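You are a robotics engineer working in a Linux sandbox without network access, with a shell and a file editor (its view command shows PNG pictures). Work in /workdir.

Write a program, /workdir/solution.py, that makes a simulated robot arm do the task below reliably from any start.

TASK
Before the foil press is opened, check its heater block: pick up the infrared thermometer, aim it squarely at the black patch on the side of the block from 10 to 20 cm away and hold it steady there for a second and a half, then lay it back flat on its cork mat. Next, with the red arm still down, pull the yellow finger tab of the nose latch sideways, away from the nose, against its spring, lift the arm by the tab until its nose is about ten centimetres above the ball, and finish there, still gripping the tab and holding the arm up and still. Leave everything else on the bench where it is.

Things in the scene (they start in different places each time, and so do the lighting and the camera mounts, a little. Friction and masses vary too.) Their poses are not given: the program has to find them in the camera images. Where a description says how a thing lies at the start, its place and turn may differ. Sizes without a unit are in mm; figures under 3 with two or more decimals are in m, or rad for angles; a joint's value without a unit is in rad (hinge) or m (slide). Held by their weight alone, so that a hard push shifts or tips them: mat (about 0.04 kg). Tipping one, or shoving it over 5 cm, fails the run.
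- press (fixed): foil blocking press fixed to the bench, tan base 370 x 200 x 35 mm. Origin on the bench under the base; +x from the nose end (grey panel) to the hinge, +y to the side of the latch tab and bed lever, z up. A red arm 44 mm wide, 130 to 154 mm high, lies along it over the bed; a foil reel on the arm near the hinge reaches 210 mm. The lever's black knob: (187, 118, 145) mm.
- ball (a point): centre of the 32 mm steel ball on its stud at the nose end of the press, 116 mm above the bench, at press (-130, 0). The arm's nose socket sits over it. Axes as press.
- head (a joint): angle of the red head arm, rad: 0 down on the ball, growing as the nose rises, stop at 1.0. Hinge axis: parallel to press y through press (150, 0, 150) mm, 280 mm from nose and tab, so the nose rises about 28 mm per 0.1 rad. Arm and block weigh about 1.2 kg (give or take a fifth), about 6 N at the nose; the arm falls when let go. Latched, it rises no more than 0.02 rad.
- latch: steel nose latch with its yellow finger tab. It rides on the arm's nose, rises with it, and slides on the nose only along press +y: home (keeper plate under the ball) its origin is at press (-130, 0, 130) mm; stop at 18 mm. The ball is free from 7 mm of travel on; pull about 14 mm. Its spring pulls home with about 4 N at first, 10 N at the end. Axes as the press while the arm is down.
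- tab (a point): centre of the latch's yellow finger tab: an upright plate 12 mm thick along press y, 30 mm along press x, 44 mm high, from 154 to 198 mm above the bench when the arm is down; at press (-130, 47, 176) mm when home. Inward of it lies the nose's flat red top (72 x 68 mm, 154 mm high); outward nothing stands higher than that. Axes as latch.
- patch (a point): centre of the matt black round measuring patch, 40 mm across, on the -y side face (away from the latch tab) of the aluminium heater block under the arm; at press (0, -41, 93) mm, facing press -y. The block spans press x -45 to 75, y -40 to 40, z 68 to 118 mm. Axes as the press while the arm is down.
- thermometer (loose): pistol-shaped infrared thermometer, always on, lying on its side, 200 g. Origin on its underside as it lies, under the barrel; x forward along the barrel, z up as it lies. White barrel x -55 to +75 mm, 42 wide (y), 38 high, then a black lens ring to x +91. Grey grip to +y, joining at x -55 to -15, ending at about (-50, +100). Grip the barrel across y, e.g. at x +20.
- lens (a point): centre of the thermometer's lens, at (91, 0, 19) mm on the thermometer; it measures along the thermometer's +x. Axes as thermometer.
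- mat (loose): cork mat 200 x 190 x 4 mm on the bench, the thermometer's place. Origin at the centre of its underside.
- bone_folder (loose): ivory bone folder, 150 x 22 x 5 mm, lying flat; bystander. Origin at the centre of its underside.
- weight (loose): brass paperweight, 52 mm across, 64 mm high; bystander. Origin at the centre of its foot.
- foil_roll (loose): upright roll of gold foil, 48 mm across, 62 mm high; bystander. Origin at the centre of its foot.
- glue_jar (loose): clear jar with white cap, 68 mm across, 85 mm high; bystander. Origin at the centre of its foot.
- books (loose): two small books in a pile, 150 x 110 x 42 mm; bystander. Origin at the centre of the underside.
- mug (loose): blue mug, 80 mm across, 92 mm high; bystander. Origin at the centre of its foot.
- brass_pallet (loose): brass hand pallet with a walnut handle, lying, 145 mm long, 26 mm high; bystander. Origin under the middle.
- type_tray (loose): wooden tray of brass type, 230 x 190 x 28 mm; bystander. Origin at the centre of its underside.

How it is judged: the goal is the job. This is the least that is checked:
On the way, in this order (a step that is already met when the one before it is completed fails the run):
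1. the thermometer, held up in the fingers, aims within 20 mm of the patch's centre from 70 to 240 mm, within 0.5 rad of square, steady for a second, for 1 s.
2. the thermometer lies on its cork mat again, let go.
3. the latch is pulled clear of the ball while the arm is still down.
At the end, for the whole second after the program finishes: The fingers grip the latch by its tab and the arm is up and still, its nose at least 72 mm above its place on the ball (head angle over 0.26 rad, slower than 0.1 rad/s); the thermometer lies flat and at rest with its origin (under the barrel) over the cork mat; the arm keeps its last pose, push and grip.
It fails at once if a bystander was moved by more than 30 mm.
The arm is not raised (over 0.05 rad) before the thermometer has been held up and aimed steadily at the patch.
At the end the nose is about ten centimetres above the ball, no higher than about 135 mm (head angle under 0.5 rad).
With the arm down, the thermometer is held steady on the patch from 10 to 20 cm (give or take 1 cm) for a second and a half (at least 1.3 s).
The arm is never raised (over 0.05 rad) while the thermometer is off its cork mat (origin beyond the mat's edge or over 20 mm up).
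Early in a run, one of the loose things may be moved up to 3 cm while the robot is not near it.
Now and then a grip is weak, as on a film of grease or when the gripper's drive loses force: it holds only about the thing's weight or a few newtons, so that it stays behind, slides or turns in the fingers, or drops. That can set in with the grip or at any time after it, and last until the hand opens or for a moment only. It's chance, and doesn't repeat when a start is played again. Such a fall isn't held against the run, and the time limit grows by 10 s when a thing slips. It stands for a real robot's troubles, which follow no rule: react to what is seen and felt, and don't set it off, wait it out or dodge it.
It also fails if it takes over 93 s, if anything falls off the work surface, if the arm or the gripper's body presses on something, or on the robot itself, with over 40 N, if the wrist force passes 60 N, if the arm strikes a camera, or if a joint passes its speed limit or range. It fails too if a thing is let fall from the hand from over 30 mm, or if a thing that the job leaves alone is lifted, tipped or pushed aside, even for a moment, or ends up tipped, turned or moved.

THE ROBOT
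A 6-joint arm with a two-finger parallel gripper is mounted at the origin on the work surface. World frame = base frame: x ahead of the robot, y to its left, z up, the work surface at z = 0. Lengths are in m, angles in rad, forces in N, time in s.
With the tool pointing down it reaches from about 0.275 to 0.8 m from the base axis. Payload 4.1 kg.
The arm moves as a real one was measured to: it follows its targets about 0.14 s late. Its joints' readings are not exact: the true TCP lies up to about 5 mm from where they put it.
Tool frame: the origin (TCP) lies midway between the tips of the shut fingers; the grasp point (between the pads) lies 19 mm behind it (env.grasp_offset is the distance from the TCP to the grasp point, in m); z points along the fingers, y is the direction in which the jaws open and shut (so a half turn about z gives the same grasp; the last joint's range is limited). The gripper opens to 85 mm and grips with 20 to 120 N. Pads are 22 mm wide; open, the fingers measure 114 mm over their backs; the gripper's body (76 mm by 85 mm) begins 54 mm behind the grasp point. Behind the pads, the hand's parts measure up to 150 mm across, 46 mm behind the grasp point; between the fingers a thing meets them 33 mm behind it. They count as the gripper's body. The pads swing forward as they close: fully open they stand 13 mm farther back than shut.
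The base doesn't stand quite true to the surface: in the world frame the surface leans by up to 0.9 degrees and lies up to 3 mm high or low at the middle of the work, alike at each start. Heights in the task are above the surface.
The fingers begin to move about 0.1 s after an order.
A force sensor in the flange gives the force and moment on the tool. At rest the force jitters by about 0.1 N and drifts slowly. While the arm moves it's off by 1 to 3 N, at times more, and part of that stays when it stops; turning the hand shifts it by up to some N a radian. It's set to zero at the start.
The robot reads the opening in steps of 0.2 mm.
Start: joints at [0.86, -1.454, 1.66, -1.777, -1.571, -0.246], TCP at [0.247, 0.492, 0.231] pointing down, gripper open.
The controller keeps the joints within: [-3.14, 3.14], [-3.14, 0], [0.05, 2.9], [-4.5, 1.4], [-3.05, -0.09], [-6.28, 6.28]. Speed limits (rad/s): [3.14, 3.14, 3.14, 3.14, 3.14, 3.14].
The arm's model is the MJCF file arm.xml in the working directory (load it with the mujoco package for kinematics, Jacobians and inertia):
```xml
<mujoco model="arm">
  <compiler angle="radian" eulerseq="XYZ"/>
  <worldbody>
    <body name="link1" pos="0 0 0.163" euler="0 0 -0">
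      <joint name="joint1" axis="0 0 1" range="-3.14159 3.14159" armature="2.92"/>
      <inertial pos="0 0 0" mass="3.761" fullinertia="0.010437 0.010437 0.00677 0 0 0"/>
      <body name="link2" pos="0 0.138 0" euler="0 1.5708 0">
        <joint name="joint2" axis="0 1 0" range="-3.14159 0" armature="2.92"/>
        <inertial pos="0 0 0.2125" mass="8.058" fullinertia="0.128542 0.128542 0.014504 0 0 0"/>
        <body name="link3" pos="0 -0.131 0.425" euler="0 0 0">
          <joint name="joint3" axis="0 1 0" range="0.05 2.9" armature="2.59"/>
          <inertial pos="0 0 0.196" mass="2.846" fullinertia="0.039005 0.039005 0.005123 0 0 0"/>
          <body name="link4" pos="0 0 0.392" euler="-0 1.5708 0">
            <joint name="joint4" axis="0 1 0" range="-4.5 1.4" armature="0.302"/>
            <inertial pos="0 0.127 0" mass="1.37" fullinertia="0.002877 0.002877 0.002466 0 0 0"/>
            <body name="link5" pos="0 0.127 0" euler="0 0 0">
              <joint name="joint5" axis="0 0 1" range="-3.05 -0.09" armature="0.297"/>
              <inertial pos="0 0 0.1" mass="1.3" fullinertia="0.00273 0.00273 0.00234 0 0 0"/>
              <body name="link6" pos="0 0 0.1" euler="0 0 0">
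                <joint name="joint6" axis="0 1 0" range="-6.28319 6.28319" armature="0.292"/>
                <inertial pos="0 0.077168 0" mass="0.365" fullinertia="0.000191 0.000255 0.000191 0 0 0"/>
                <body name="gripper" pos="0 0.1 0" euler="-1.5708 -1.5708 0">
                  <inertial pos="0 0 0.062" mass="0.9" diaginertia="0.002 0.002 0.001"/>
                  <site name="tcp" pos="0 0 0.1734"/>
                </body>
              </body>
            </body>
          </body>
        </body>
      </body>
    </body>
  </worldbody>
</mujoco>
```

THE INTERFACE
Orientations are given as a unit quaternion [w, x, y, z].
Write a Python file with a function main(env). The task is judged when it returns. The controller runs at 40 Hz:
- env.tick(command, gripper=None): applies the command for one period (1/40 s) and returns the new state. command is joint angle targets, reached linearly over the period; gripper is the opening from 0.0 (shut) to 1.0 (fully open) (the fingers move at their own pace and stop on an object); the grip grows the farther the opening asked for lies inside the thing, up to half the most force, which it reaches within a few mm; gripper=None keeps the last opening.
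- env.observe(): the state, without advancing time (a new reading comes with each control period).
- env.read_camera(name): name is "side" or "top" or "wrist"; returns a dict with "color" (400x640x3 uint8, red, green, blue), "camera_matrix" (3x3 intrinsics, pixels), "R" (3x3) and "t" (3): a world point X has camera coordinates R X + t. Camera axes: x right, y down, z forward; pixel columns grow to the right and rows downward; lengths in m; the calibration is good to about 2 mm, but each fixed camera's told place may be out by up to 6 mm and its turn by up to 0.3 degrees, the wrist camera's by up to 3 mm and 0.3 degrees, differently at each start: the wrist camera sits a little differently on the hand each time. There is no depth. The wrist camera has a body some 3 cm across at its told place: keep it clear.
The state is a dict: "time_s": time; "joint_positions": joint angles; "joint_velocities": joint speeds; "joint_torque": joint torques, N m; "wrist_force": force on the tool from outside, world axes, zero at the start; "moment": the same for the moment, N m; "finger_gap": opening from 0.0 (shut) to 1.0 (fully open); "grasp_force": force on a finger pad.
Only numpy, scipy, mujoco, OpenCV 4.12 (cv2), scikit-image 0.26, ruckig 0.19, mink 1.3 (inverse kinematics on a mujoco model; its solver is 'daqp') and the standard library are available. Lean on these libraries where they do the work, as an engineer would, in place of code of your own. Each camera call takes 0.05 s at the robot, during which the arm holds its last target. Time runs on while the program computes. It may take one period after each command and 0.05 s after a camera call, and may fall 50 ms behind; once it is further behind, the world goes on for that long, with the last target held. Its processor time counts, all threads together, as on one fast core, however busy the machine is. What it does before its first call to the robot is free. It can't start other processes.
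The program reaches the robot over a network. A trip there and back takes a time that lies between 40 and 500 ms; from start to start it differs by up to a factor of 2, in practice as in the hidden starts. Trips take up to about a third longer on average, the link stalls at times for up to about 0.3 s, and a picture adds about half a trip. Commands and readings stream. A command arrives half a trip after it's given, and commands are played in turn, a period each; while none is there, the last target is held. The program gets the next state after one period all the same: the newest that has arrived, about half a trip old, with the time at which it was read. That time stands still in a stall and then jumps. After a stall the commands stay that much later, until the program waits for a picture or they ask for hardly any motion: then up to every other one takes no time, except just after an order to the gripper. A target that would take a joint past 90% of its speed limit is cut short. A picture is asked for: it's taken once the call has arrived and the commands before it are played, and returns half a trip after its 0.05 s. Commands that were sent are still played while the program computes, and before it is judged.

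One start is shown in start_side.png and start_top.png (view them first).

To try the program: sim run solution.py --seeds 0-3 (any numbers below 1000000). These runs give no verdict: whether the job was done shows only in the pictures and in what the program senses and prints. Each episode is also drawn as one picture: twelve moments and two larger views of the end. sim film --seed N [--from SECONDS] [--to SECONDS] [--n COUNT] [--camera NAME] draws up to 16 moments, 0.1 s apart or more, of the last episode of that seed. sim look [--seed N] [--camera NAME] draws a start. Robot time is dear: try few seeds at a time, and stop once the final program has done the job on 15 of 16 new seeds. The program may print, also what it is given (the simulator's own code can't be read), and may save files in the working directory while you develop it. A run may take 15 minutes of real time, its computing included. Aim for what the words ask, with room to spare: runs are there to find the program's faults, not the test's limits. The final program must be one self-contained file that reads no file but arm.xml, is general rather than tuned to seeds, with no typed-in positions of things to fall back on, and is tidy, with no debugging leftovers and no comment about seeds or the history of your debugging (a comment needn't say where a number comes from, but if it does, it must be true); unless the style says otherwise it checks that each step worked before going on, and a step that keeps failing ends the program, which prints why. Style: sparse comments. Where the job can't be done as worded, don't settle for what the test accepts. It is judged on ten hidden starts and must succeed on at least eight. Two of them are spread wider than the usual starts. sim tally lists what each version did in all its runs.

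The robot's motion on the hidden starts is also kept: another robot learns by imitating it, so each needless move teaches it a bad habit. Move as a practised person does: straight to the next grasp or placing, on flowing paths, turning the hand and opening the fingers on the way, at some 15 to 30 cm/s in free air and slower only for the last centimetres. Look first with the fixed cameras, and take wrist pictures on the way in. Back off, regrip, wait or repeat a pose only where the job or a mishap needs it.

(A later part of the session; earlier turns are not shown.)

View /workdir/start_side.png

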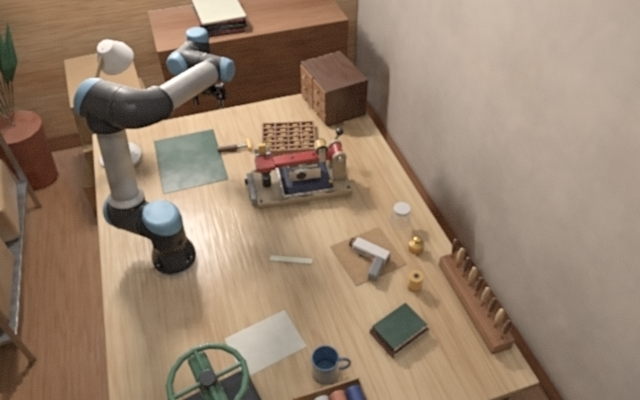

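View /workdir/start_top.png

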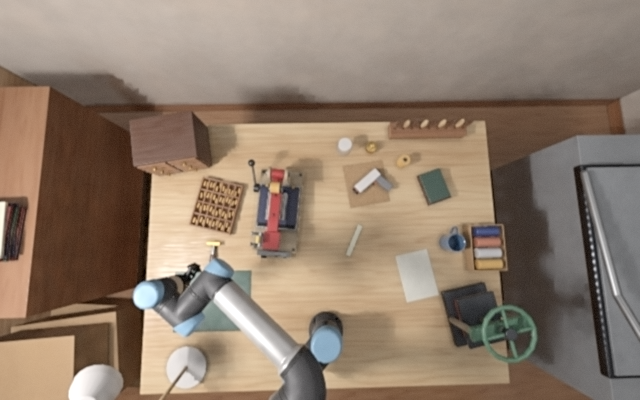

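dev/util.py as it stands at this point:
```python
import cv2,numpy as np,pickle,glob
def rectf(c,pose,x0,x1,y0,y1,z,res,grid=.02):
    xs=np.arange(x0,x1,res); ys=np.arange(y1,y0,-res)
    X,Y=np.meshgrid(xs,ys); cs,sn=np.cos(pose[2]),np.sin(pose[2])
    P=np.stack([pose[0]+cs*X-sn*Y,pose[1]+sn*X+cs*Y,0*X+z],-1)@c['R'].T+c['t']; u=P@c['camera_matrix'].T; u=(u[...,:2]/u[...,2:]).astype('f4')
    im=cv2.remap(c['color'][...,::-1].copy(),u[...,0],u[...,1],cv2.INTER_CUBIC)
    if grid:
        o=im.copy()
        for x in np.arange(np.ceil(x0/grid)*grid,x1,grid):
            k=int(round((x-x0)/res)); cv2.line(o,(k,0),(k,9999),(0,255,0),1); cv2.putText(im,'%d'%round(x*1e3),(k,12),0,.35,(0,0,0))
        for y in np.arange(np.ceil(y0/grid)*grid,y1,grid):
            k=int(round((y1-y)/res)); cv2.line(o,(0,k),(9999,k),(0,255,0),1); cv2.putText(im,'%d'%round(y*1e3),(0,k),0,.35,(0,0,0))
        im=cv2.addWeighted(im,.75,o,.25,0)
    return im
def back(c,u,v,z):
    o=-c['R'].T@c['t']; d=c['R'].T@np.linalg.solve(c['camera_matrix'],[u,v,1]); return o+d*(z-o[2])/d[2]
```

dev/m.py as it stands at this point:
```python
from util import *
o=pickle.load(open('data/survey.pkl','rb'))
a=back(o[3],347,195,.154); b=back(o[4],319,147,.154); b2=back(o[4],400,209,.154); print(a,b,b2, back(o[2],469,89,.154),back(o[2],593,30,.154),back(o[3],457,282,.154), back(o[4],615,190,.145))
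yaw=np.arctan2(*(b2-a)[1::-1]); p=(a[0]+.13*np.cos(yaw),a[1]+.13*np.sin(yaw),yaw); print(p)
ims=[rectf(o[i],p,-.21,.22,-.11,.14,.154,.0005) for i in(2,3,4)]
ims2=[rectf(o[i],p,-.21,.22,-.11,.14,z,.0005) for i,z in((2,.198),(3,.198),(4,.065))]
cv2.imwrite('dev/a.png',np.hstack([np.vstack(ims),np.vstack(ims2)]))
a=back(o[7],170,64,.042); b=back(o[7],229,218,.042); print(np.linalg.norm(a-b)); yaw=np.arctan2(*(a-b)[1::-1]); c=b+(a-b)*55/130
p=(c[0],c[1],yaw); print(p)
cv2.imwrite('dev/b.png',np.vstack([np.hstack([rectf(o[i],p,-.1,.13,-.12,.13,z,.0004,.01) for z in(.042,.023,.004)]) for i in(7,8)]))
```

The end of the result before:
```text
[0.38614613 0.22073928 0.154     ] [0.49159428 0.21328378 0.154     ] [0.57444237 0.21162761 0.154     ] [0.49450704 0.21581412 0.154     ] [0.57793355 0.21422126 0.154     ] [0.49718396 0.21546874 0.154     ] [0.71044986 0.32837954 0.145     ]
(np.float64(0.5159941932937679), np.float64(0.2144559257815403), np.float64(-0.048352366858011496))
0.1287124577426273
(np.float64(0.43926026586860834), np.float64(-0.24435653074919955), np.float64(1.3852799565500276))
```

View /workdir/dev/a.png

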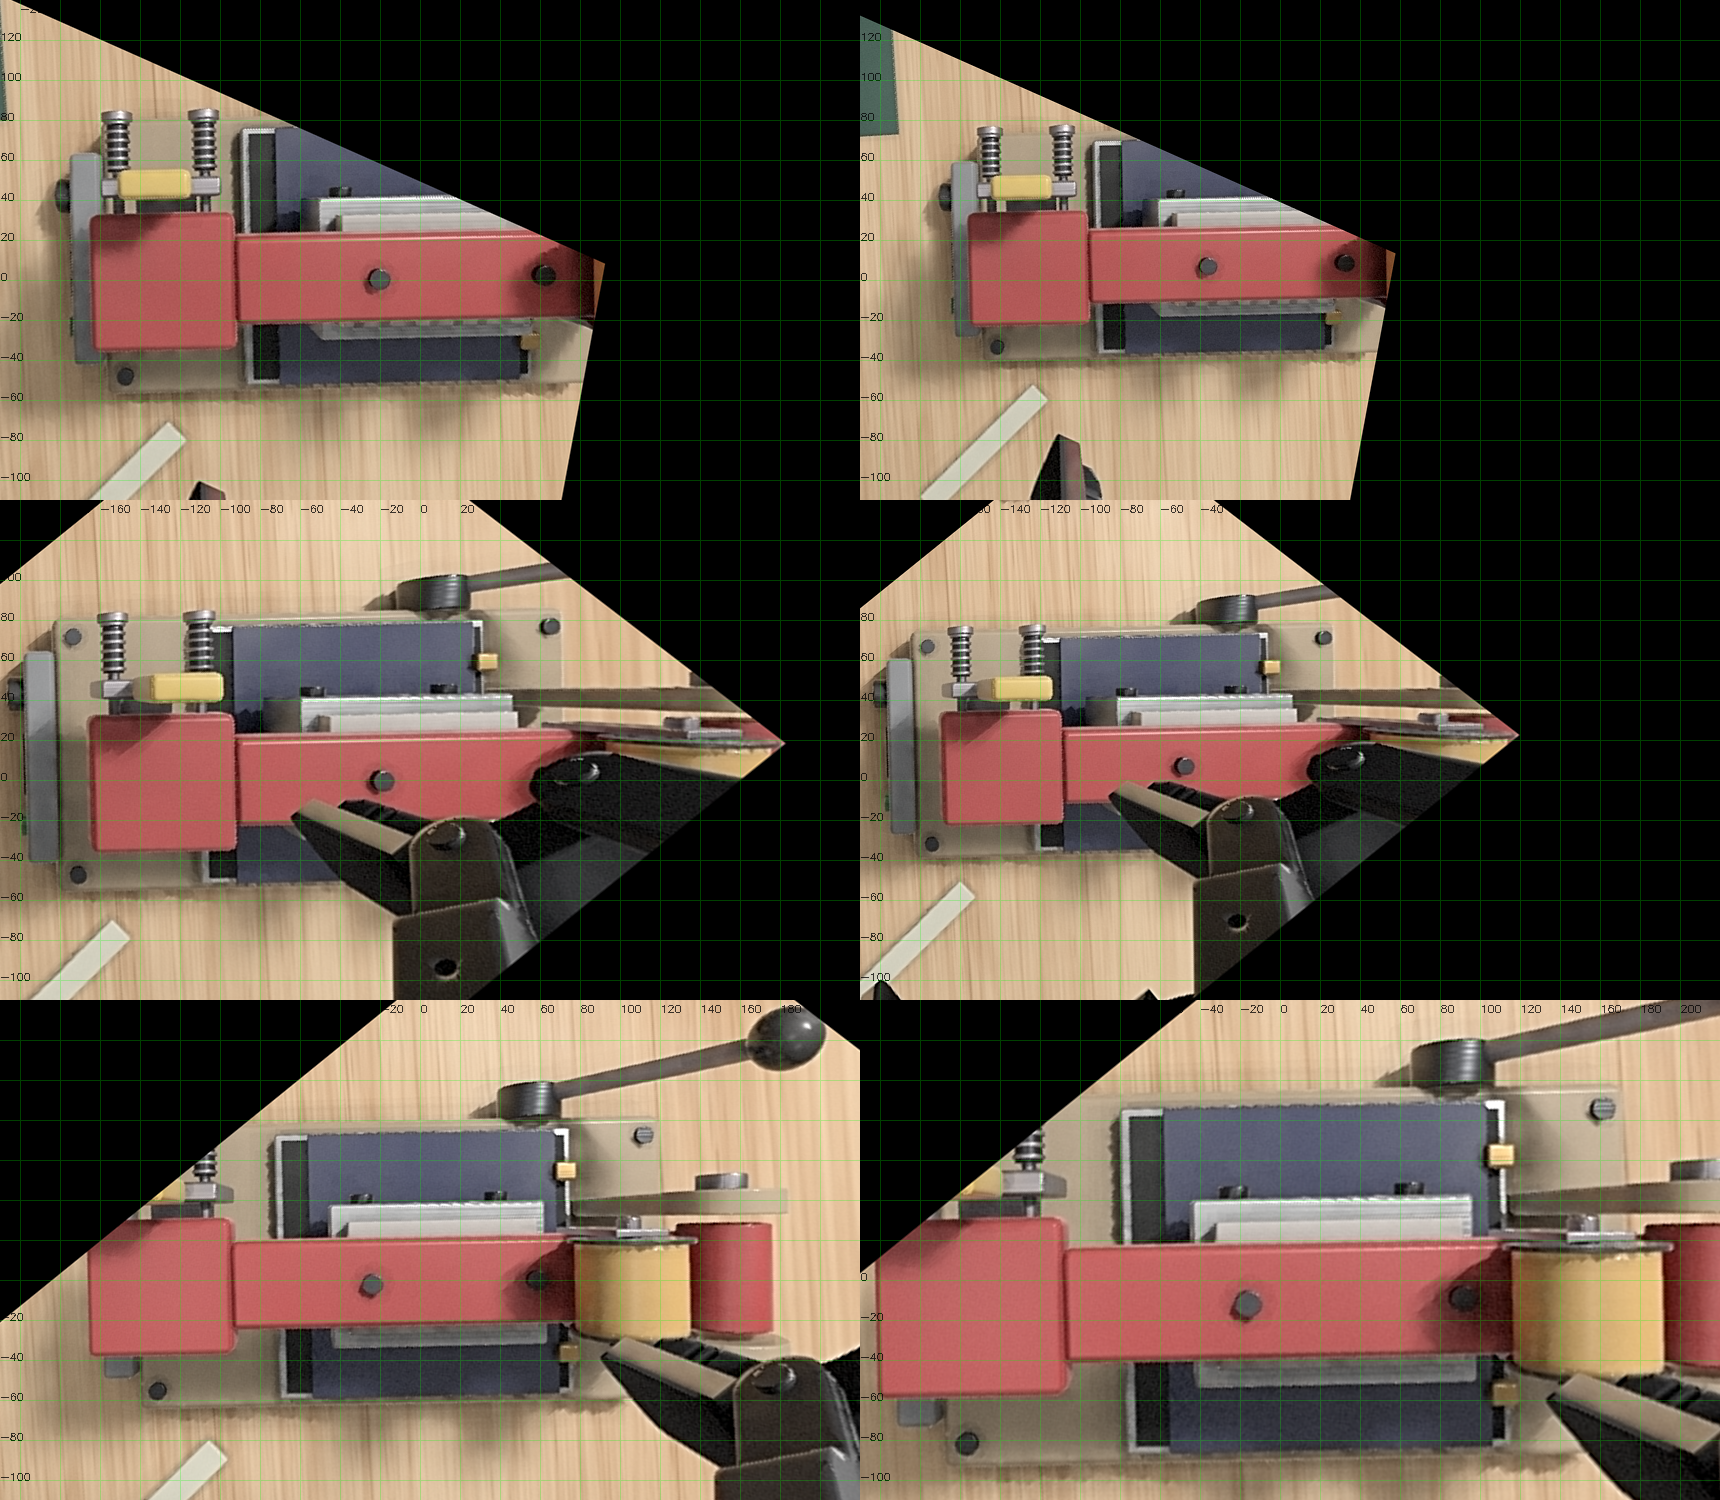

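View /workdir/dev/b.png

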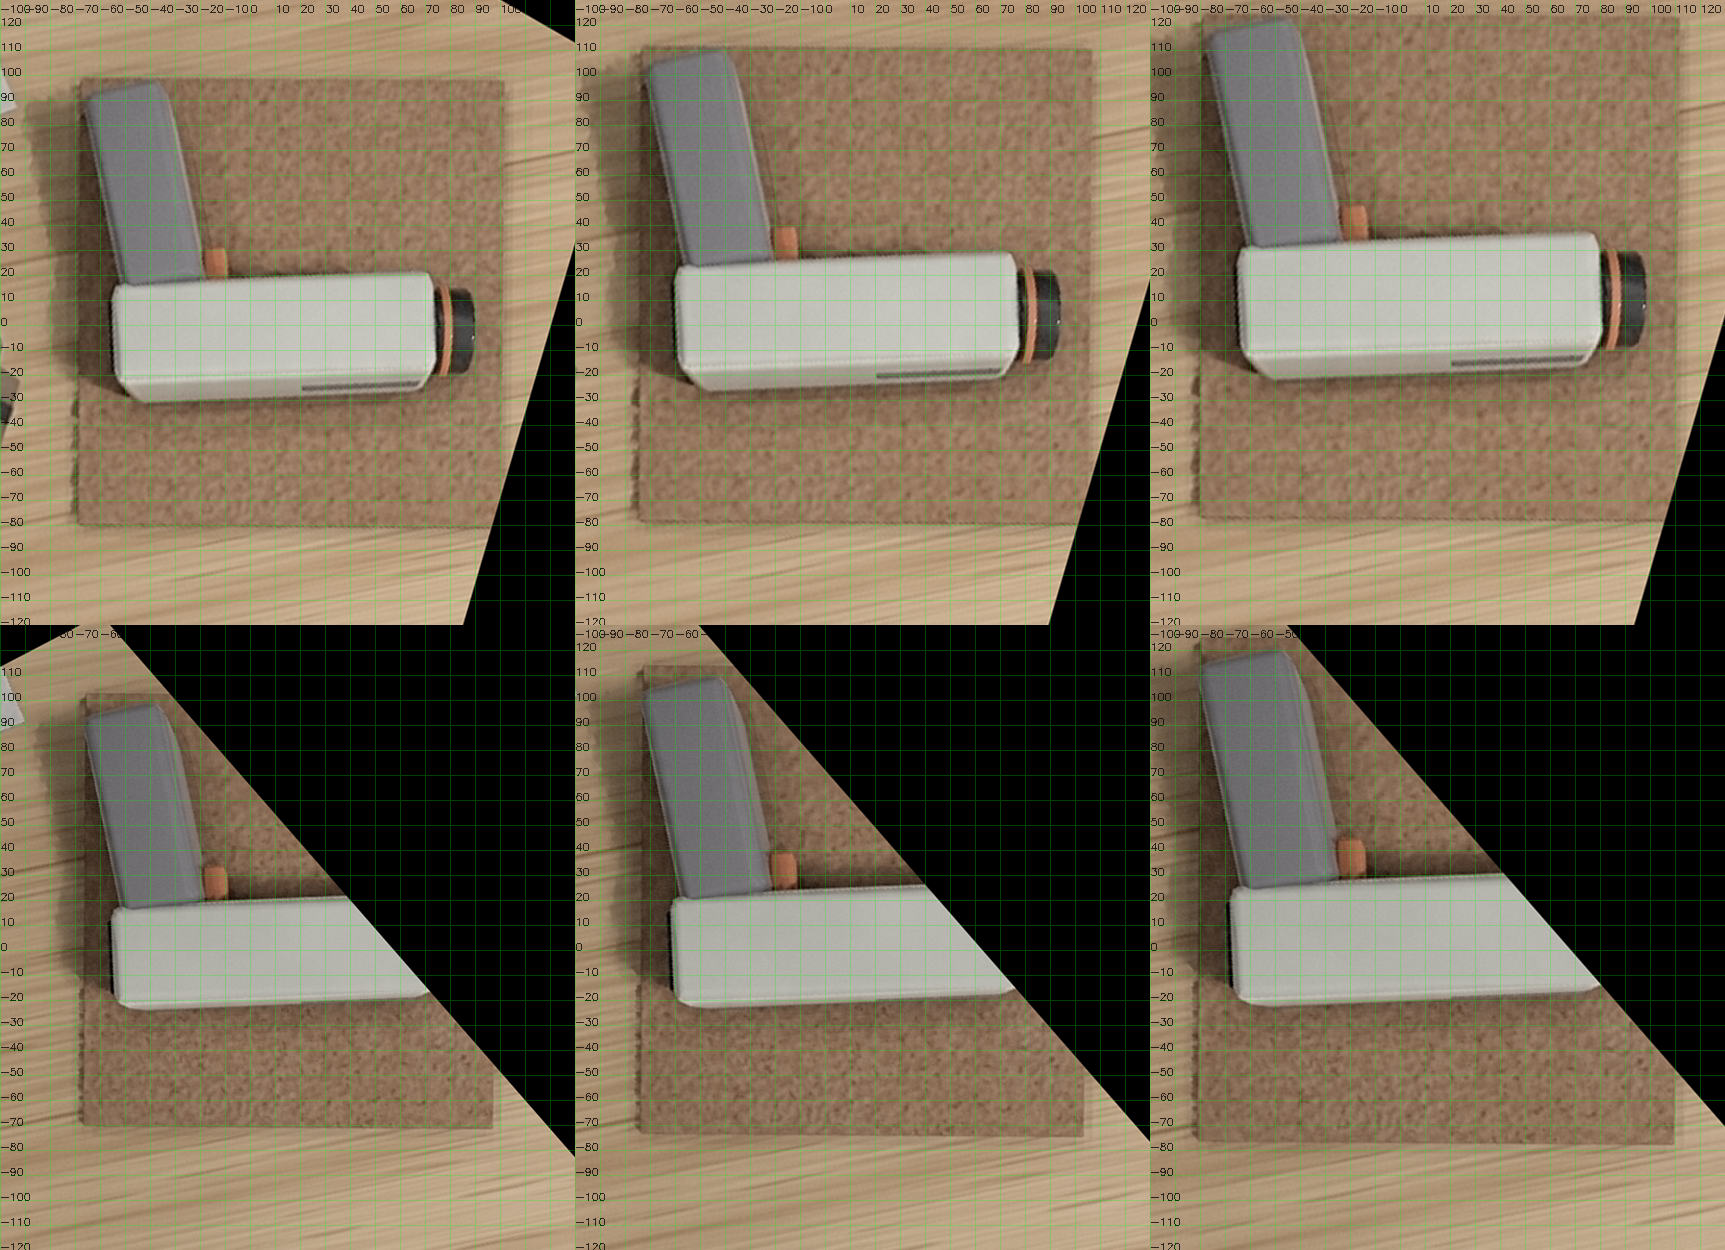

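```bash
cd /workdir; cat > dev/p1_vision.py <<'E'
"""Check the foil press's heater block with the thermometer, then unlatch and raise its arm."""
import itertools
from collections import namedtuple

import cv2
import mink
import mujoco
import numpy as np
import ruckig
from scipy.interpolate import BSpline
from scipy.spatial.transform import Rotation

cv2.setNumThreads(1)

MM = 1e-3
PERIOD = 1 / 40
FULL_OPENING = 85 * MM


class Failure(Exception):
    """A step that cannot be completed."""


# ---------------------------------------------------------------- poses

def pose(x=0.0, y=0.0, z=0.0, yaw=0.0, pitch=0.0, roll=0.0):
    T = np.eye(4)
    T[:3, :3] = Rotation.from_euler('ZYX', [yaw, pitch, roll]).as_matrix()
    T[:3, 3] = x, y, z
    return T


def coords(T):
    return np.r_[T[:3, 3], Rotation.from_matrix(T[:3, :3]).as_euler('ZYX')]


def apply(T, points):
    return np.asarray(points) @ T[:3, :3].T + T[:3, 3]


def raised(T, height):
    return pose(z=height) @ T


def wrap(angle):
    return (angle + np.pi) % (2 * np.pi) - np.pi


def head_pose(angle):
    """The red arm's frame in the press frame; the two coincide while it is down."""
    return pose(150 * MM, 0, 150 * MM, pitch=angle) @ pose(-150 * MM, 0, -150 * MM)


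# ---------------------------------------------------------------- shapes

Part = namedtuple('Part', 'points colour')


def rounded_box(low, high, radius):
    low, high = np.add(low, radius), np.subtract(high, radius)
    bulge = np.array([d for d in itertools.product((0, 1), repeat=3) if any(d)], float)
    bulge *= radius / np.linalg.norm(bulge, axis=1, keepdims=True)
    return MM * np.vstack([np.where(np.array(side) > 0, high, low) + bulge * side
                           for side in itertools.product((-1, 1), repeat=3)])


def disc(centre, radius):
    """A circle facing along y."""
    a = np.linspace(0, 2 * np.pi, 20, endpoint=False)
    return MM * (centre + radius * np.c_[np.cos(a), 0 * a, np.sin(a)])


BARREL = Part(rounded_box((-55, -21, 0), (75, 21, 38), 5), 'pale')
HANDLE = Part(apply(pose(-35 * MM, 15 * MM, 0, 0.17), rounded_box((-17, 0, 3), (17, 85, 35), 5)), 'pale')
NOSE = Part(rounded_box((-166, -34, 126), (-94, 34, 154), 4), 'red')
BEAM = Part(rounded_box((-100, -22, 130), (70, 22, 154), 3), 'red')
HUB = Part(np.vstack([disc((150, y, 150), 23) for y in (-27, 27)]), 'red')
TAB = Part(rounded_box((-145, 41, 154), (-115, 53, 198), 3), 'yellow')
PATCH = Part(disc((0, -41, 93), 20), 'dark')


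# ---------------------------------------------------------------- vision

class View:
    """A calibrated picture; rows from `clear_rows` on may show the hand and are not trusted."""

    def __init__(self, shot, error_px, clear_rows=None):
        self.image = shot['color'].astype(np.float32)
        self.K, self.R, self.t = shot['camera_matrix'], shot['R'], shot['t']
        self.error_px = error_px
        self.rows = clear_rows or self.image.shape[0]
        self.centre = -self.R.T @ self.t
        self.maps = {}

    def project(self, points):
        p = (points @ self.R.T + self.t) @ self.K.T
        return p[..., :2] / np.maximum(p[..., 2:], 1e-3)

    def colour(self, name):
        """How strongly each pixel shows the named colour, little affected by shading."""
        if name not in self.maps:
            r, g, b = cv2.split(self.image)
            light = (r + g + b) / 3 + 25
            self.maps[name] = {
                'red': lambda: np.clip(np.minimum(r - g, r + b - 2 * g) / light, 0, 0.45),
                'yellow': lambda: np.clip((2 * g - r - b) / light, 0, 0.4),
                'pale': lambda: np.clip((b - 0.62 * r) / (light + 50), 0, 0.4),
                'bright': lambda: np.log(b + 25) / 4,
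                'dark': lambda: -np.log(light) / 2,
            }[name]()
        return self.maps[name]

    def sample(self, name, pixels):
        pixels = pixels.astype(np.float32)
        return cv2.remap(self.colour(name), pixels[..., 0], pixels[..., 1], cv2.INTER_LINEAR,
                         borderMode=cv2.BORDER_REPLICATE)


def search(view, layers, height, low, high, cell, yaws):
    """Best (score, x, y, yaw) of a flat template on a level plane, its origin between low and high.

    `layers` maps a colour to the template's (part, value) pairs."""
    parts = [part for layer in layers.values() for part, _ in layer]
    margin = 16 * MM
    half = int((max(np.hypot(*p.points[:, :2].T).max() for p in parts) + margin) / cell) + 1
    xs, ys = (np.arange(a - half * cell, b + half * cell, cell) for a, b in zip(low, high))
    X, Y = np.meshgrid(xs, ys)
    pixels = view.project(np.dstack([X, Y, np.full_like(X, height)]))
    planes = {name: view.sample(name, pixels) for name in layers}
    ring = cv2.getStructuringElement(cv2.MORPH_ELLIPSE, (2 * round(margin / cell) + 1,) * 2)

    def draw(layer, yaw):
        canvas = np.zeros((2 * half + 1,) * 2, np.uint8)
        for part, value in layer:
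            corners = (apply(pose(yaw=yaw), part.points)[:, :2] / cell + half) * 16
            cv2.fillConvexPoly(canvas, cv2.convexHull(corners.astype(np.int32)), int(255 * value), shift=4)
        return canvas

    best = (-1.0, 0.0, 0.0, 0.0)
    for yaw in yaws:
        mask = cv2.dilate(draw([(p, 1) for p in parts], yaw), ring).astype(np.float32) / 255
        score = 0
        for name, layer in layers.items():
            template = cv2.GaussianBlur(draw(layer, yaw).astype(np.float32), (0, 0), 0.8)
            template = (template - np.average(template, weights=mask)) * mask
            plane = planes[name]
            match, mean, square = (cv2.matchTemplate(a, b / scale, cv2.TM_CCORR) for a, b, scale in (
                (plane, template, np.linalg.norm(template) * np.sqrt(mask.sum())),
                (plane, mask, mask.sum()), (plane * plane, mask, mask.sum())))
            score = score + match / np.sqrt(np.maximum(square - mean * mean, 0) + 0.03 ** 2) / len(layers)
        _, peak, _, (i, j) = cv2.minMaxLoc(score)
        best = max(best, (peak, xs[i + half], ys[j + half], yaw))
    return best


def outline(view, parts, frames):
    """For each part: points of its visible outline (in its own frame) and their image normals."""
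    pixels = [view.project(apply(T, part.points)).astype(np.float32) for part, T in zip(parts, frames)]
    hulls = [cv2.convexHull(p, returnPoints=False).ravel() for p in pixels]
    for k, (part, hull) in enumerate(zip(parts, hulls)):
        ring = np.r_[hull, hull[0]]
        steps = np.diff(pixels[k][ring], axis=0)
        lengths = np.linalg.norm(steps, axis=1) + 1e-6
        along = np.r_[0, np.cumsum(lengths)]
        count = int(np.clip(along[-1] / 1.5, 8, 120))
        stations = (np.arange(count) + 0.5) / count * along[-1]
        points = np.column_stack([np.interp(stations, along, part.points[ring, a]) for a in range(3)])
        edge = np.searchsorted(along, stations) - 1
        normals = np.c_[steps[edge, 1], -steps[edge, 0]] / lengths[edge, None]
        at = view.project(apply(frames[k], points))
        keep = (at > 3).all(1) & (at < (view.image.shape[1] - 4, view.rows - 4)).all(1)
        for j, other in enumerate(parts):
            if j != k and (other.colour == part.colour or other is TAB):
                polygon = pixels[j][hulls[j]]
                keep &= np.array([cv2.pointPolygonTest(polygon, tuple(p), True) < -1.5 for p in at])
        if keep.any():
            yield k, points[keep], normals[keep], at[keep]


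def edge_offsets(view, colour, at, normals, reach):
    """Where the colour ends along each normal, in pixels, and how sharply (0 to 1)."""
    steps = np.arange(-np.ceil(reach) - 1.5, np.ceil(reach) + 1.6, 0.5)
    line = at[:, None] + steps[None, :, None] * normals[:, None]
    across = normals[:, None, ::-1] * (1, -1)
    profile = sum(view.sample(colour, line + shift * across) for shift in (-1, 0, 1)) / 3
    fall = profile[:, :-4] + profile[:, 1:-3] - profile[:, 3:-1] - profile[:, 4:]
    steps = steps[2:-2]
    peak = 1 + np.argmax((fall * np.exp(-0.5 * (steps / (1.5 * reach)) ** 2))[:, 1:-1], axis=1)
    before, top, after = (fall[np.arange(len(at)), peak + d] for d in (-1, 0, 1))
    nudge = np.clip(0.5 * (before - after) / np.minimum(before - 2 * top + after, -1e-6), -1, 1)
    return steps[peak] + 0.5 * nudge, np.clip((top - 0.02) / 0.1, 0, 1)


def fit(views, parts, place, guess, spread, reaches=(10, 7, 4, 3, 2, 2)):
    """Fit the parts' outlines to the pictures; place(x) gives each part's frame.

    `spread` is the uncertainty of the guess, `reaches` how far edges are sought (mm) in each round.
    Returns x and the share of the outline that lies on an edge."""
    guess, spread = np.array(guess, float), np.array(spread, float)
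    x, support = guess.copy(), 0.0
    for reach in reaches:
        frames = place(x)
        nudged = [place(x + 1e-5 * e) for e in np.eye(len(x))]
        A, b, hits = [np.diag(1 / spread)], [(guess - x) / spread], []
        for view in views:
            for k, points, normals, at in outline(view, parts, frames):
                distance = np.linalg.norm(apply(frames[k], points).mean(0) - view.centre)
                reach_px = max(reach * MM * view.K[0, 0] / distance, 2.0)
                offset, sharpness = edge_offsets(view, parts[k].colour, at, normals, reach_px)
                J = np.column_stack([((view.project(apply(f[k], points)) - at) * normals).sum(1) / 1e-5
                                     for f in nudged])
                weight = np.sqrt(sharpness / (1 + (3 * offset / reach_px) ** 2) ** 1.5) / view.error_px
                A.append(J * weight[:, None])
                b.append(offset * weight)
                hits.append((sharpness > 0.3) & (np.abs(offset) < 0.5 * reach_px))
        if sum(map(len, hits)) < 20:
            return x, 0.0
        x = x + np.linalg.lstsq(np.vstack(A), np.concatenate(b), rcond=None)[0]
        support = np.concatenate(hits).mean()
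    return x, support


BENCH_LOW, BENCH_HIGH = (0.2, -0.75), (0.82, 0.65)
ALL_YAWS = np.radians(np.arange(-180, 180, 12))
THERMOMETER_LAYERS = {'pale': [(HANDLE, 0.9), (BARREL, 1)], 'bright': [(HANDLE, 0.3), (BARREL, 1)]}


def find_press(top, side):
    layers = {'red': [(NOSE, 1), (BEAM, 1), (HUB, 0.8)]}
    score, x, y, yaw = search(top, layers, 154 * MM, BENCH_LOW, BENCH_HIGH, 8 * MM, np.radians(np.arange(-180, 180, 8)))
    parts = [NOSE, BEAM, HUB, PATCH]
    first, _ = fit([top], parts[:3], lambda p: [pose(p[0], p[1], 0, p[2])] * 3, (x, y, yaw), (0.03, 0.03, 0.2), (16, 12, 8))
    found, support = fit([top, side], parts, lambda p: [pose(*p)] * 4, (*first[:2], 0, first[2]), (0.03, 0.03, 0.003, 0.2), (16, 12, 8, 8))
    return found, score, support


def find_thermometer(views, low, high, cell):
    score, x, y, yaw = search(views[0], THERMOMETER_LAYERS, 38 * MM, low, high, cell, ALL_YAWS)
    found, support = fit(views, [BARREL, HANDLE], lambda p: [pose(*p)] * 2, (x, y, 4 * MM, yaw), (0.03, 0.03, 0.005, 0.3), (14, 10, 7, 4, 3, 2, 2))
    return found, score, support
E
cat > dev/t1.py <<'E'
from util import *
from p1_vision import *
import time
np.set_printoptions(precision=4,suppress=True,linewidth=160)
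def overlay(v,parts,frames,scale=1,crop=None):
    im=cv2.resize(v.image.astype('u1')[...,::-1],None,fx=scale,fy=scale,interpolation=cv2.INTER_CUBIC); A=[]
    for k,p,n,at in outline(v,parts,frames):
        A.append(at)
        for a in at: cv2.circle(im,tuple(((a+.5)*scale-.5).round().astype(int)),1 if scale>2 else 0,(0,255,0),-1)
    if crop:
        c=(np.vstack(A).mean(0)*scale).astype(int); im=cv2.getRectSubPix(im,crop,(float(c[0]),float(c[1])))
    return im
if __name__=='__main__':
    rows=[]
    for f in sorted(glob.glob('data/cap*')):
        d=pickle.load(open(f,'rb')); top,side=View(d['top'],5),View(d['side'],7)
        t=time.process_time(); p=find_press(top,side); t1=time.process_time(); th=find_thermometer([top,side],BENCH_LOW,BENCH_HIGH,6*MM); print(p,th,t1-t,time.process_time()-t1)
        rows.append(np.hstack([overlay(v,[NOSE,BEAM,HUB,PATCH],[pose(*p[0])]*4,4,(500,420)) for v in(top,side)]+[overlay(v,[BARREL,HANDLE],[pose(*th[0])]*2,5,(350,420)) for v in(top,side)]))
    cv2.imwrite('dev/a.png',np.vstack(rows))
    o=pickle.load(open('data/survey.pkl','rb')); ims=[]
    p=find_press(View(o[0],5),View(o[1],7))[0]; print(p); th=find_thermometer([View(o[0],5),View(o[1],7)],BENCH_LOW,BENCH_HIGH,6*MM)[0]; print(th)
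    for i in(2,3,4):
        v=View(o[i],2,250); parts=[NOSE,BEAM,TAB]
        x,s=fit([v],parts,lambda p:[pose(*p)]*3,np.r_[p,0,0],(.02,.02,.01,.05,.015,.015),(14,10,7,4,3,2,2)); print(x,s)
        ims.append(overlay(v,parts,[pose(*x)]*3,2,(800,600)))
    for i in(7,8):
        v=View(o[i],2,250); t=time.process_time(); x,sc,s=find_thermometer([v],th[:2]-.05,th[:2]+.05,4*MM); print(x,sc,s,time.process_time()-t)
        ims.append(overlay(v,[BARREL,HANDLE],[pose(*x)]*2,2,(800,600)))
    ims.append(0*ims[0]); cv2.imwrite('dev/b.png',np.vstack([np.hstack(ims[i*2:i*2+2]) for i in range(3)]))
E
OMP_NUM_THREADS=1 python dev/t1.py
```

View /workdir/dev/a.png

View /workdir/dev/b.png

```text
(array([ 0.591 ,  0.1765, -0.0003,  0.1413]), 0.836686909198761, np.float64(0.38869257950530034)) (array([ 0.5739, -0.3953,  0.0039,  1.6019]), 0.8047474026679993, np.float64(0.6257668711656442)) 0.09811325999999998 0.14344894000000008
(array([ 0.5131,  0.2096, -0.0002, -0.0524]), 0.8734709620475769, np.float64(0.5470383275261324)) (array([ 0.4423, -0.2469,  0.0044,  1.4062]), 0.8335054516792297, np.float64(0.86875)) 0.06550727999999995 0.1239345500000002
(array([ 0.5767,  0.0658,  0.0002, -0.2536]), 0.8898639678955078, np.float64(0.4379310344827586)) (array([ 0.646 , -0.2587,  0.0043,  0.8992]), 0.8464938402175903, np.float64(0.40789473684210525)) 0.06041052999999996 0.11581403000000012
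(array([ 0.5265,  0.1477, -0.0001, -0.2038]), 0.9239838719367981, np.float64(0.6986301369863014)) (array([ 0.5526, -0.3978,  0.004 ,  0.8608]), 0.8672817945480347, np.float64(0.5914634146341463)) 0.06771510999999997 0.12940321999999993
[ 0.5133  0.2096 -0.0002 -0.0551]
[ 0.4423 -0.2469  0.0044  1.407 ]
[ 0.5159  0.2141  0.0029 -0.0274  0.0089 -0.0154] 0.8419243986254296
[ 0.5183  0.2119  0.0039 -0.0385  0.0012 -0.0139] 0.7560975609756098
[ 0.5148  0.2125  0.0032 -0.0287  0.007  -0.0085] 0.7183098591549296
[ 0.4393 -0.2448  0.006   1.4063] 0.8078800439834595 0.8932584269662921 0.12475565899999985
[ 0.4394 -0.244   0.0095  1.413 ] 0.7488389015197754 0.8245614035087719 0.11515378999999992
```

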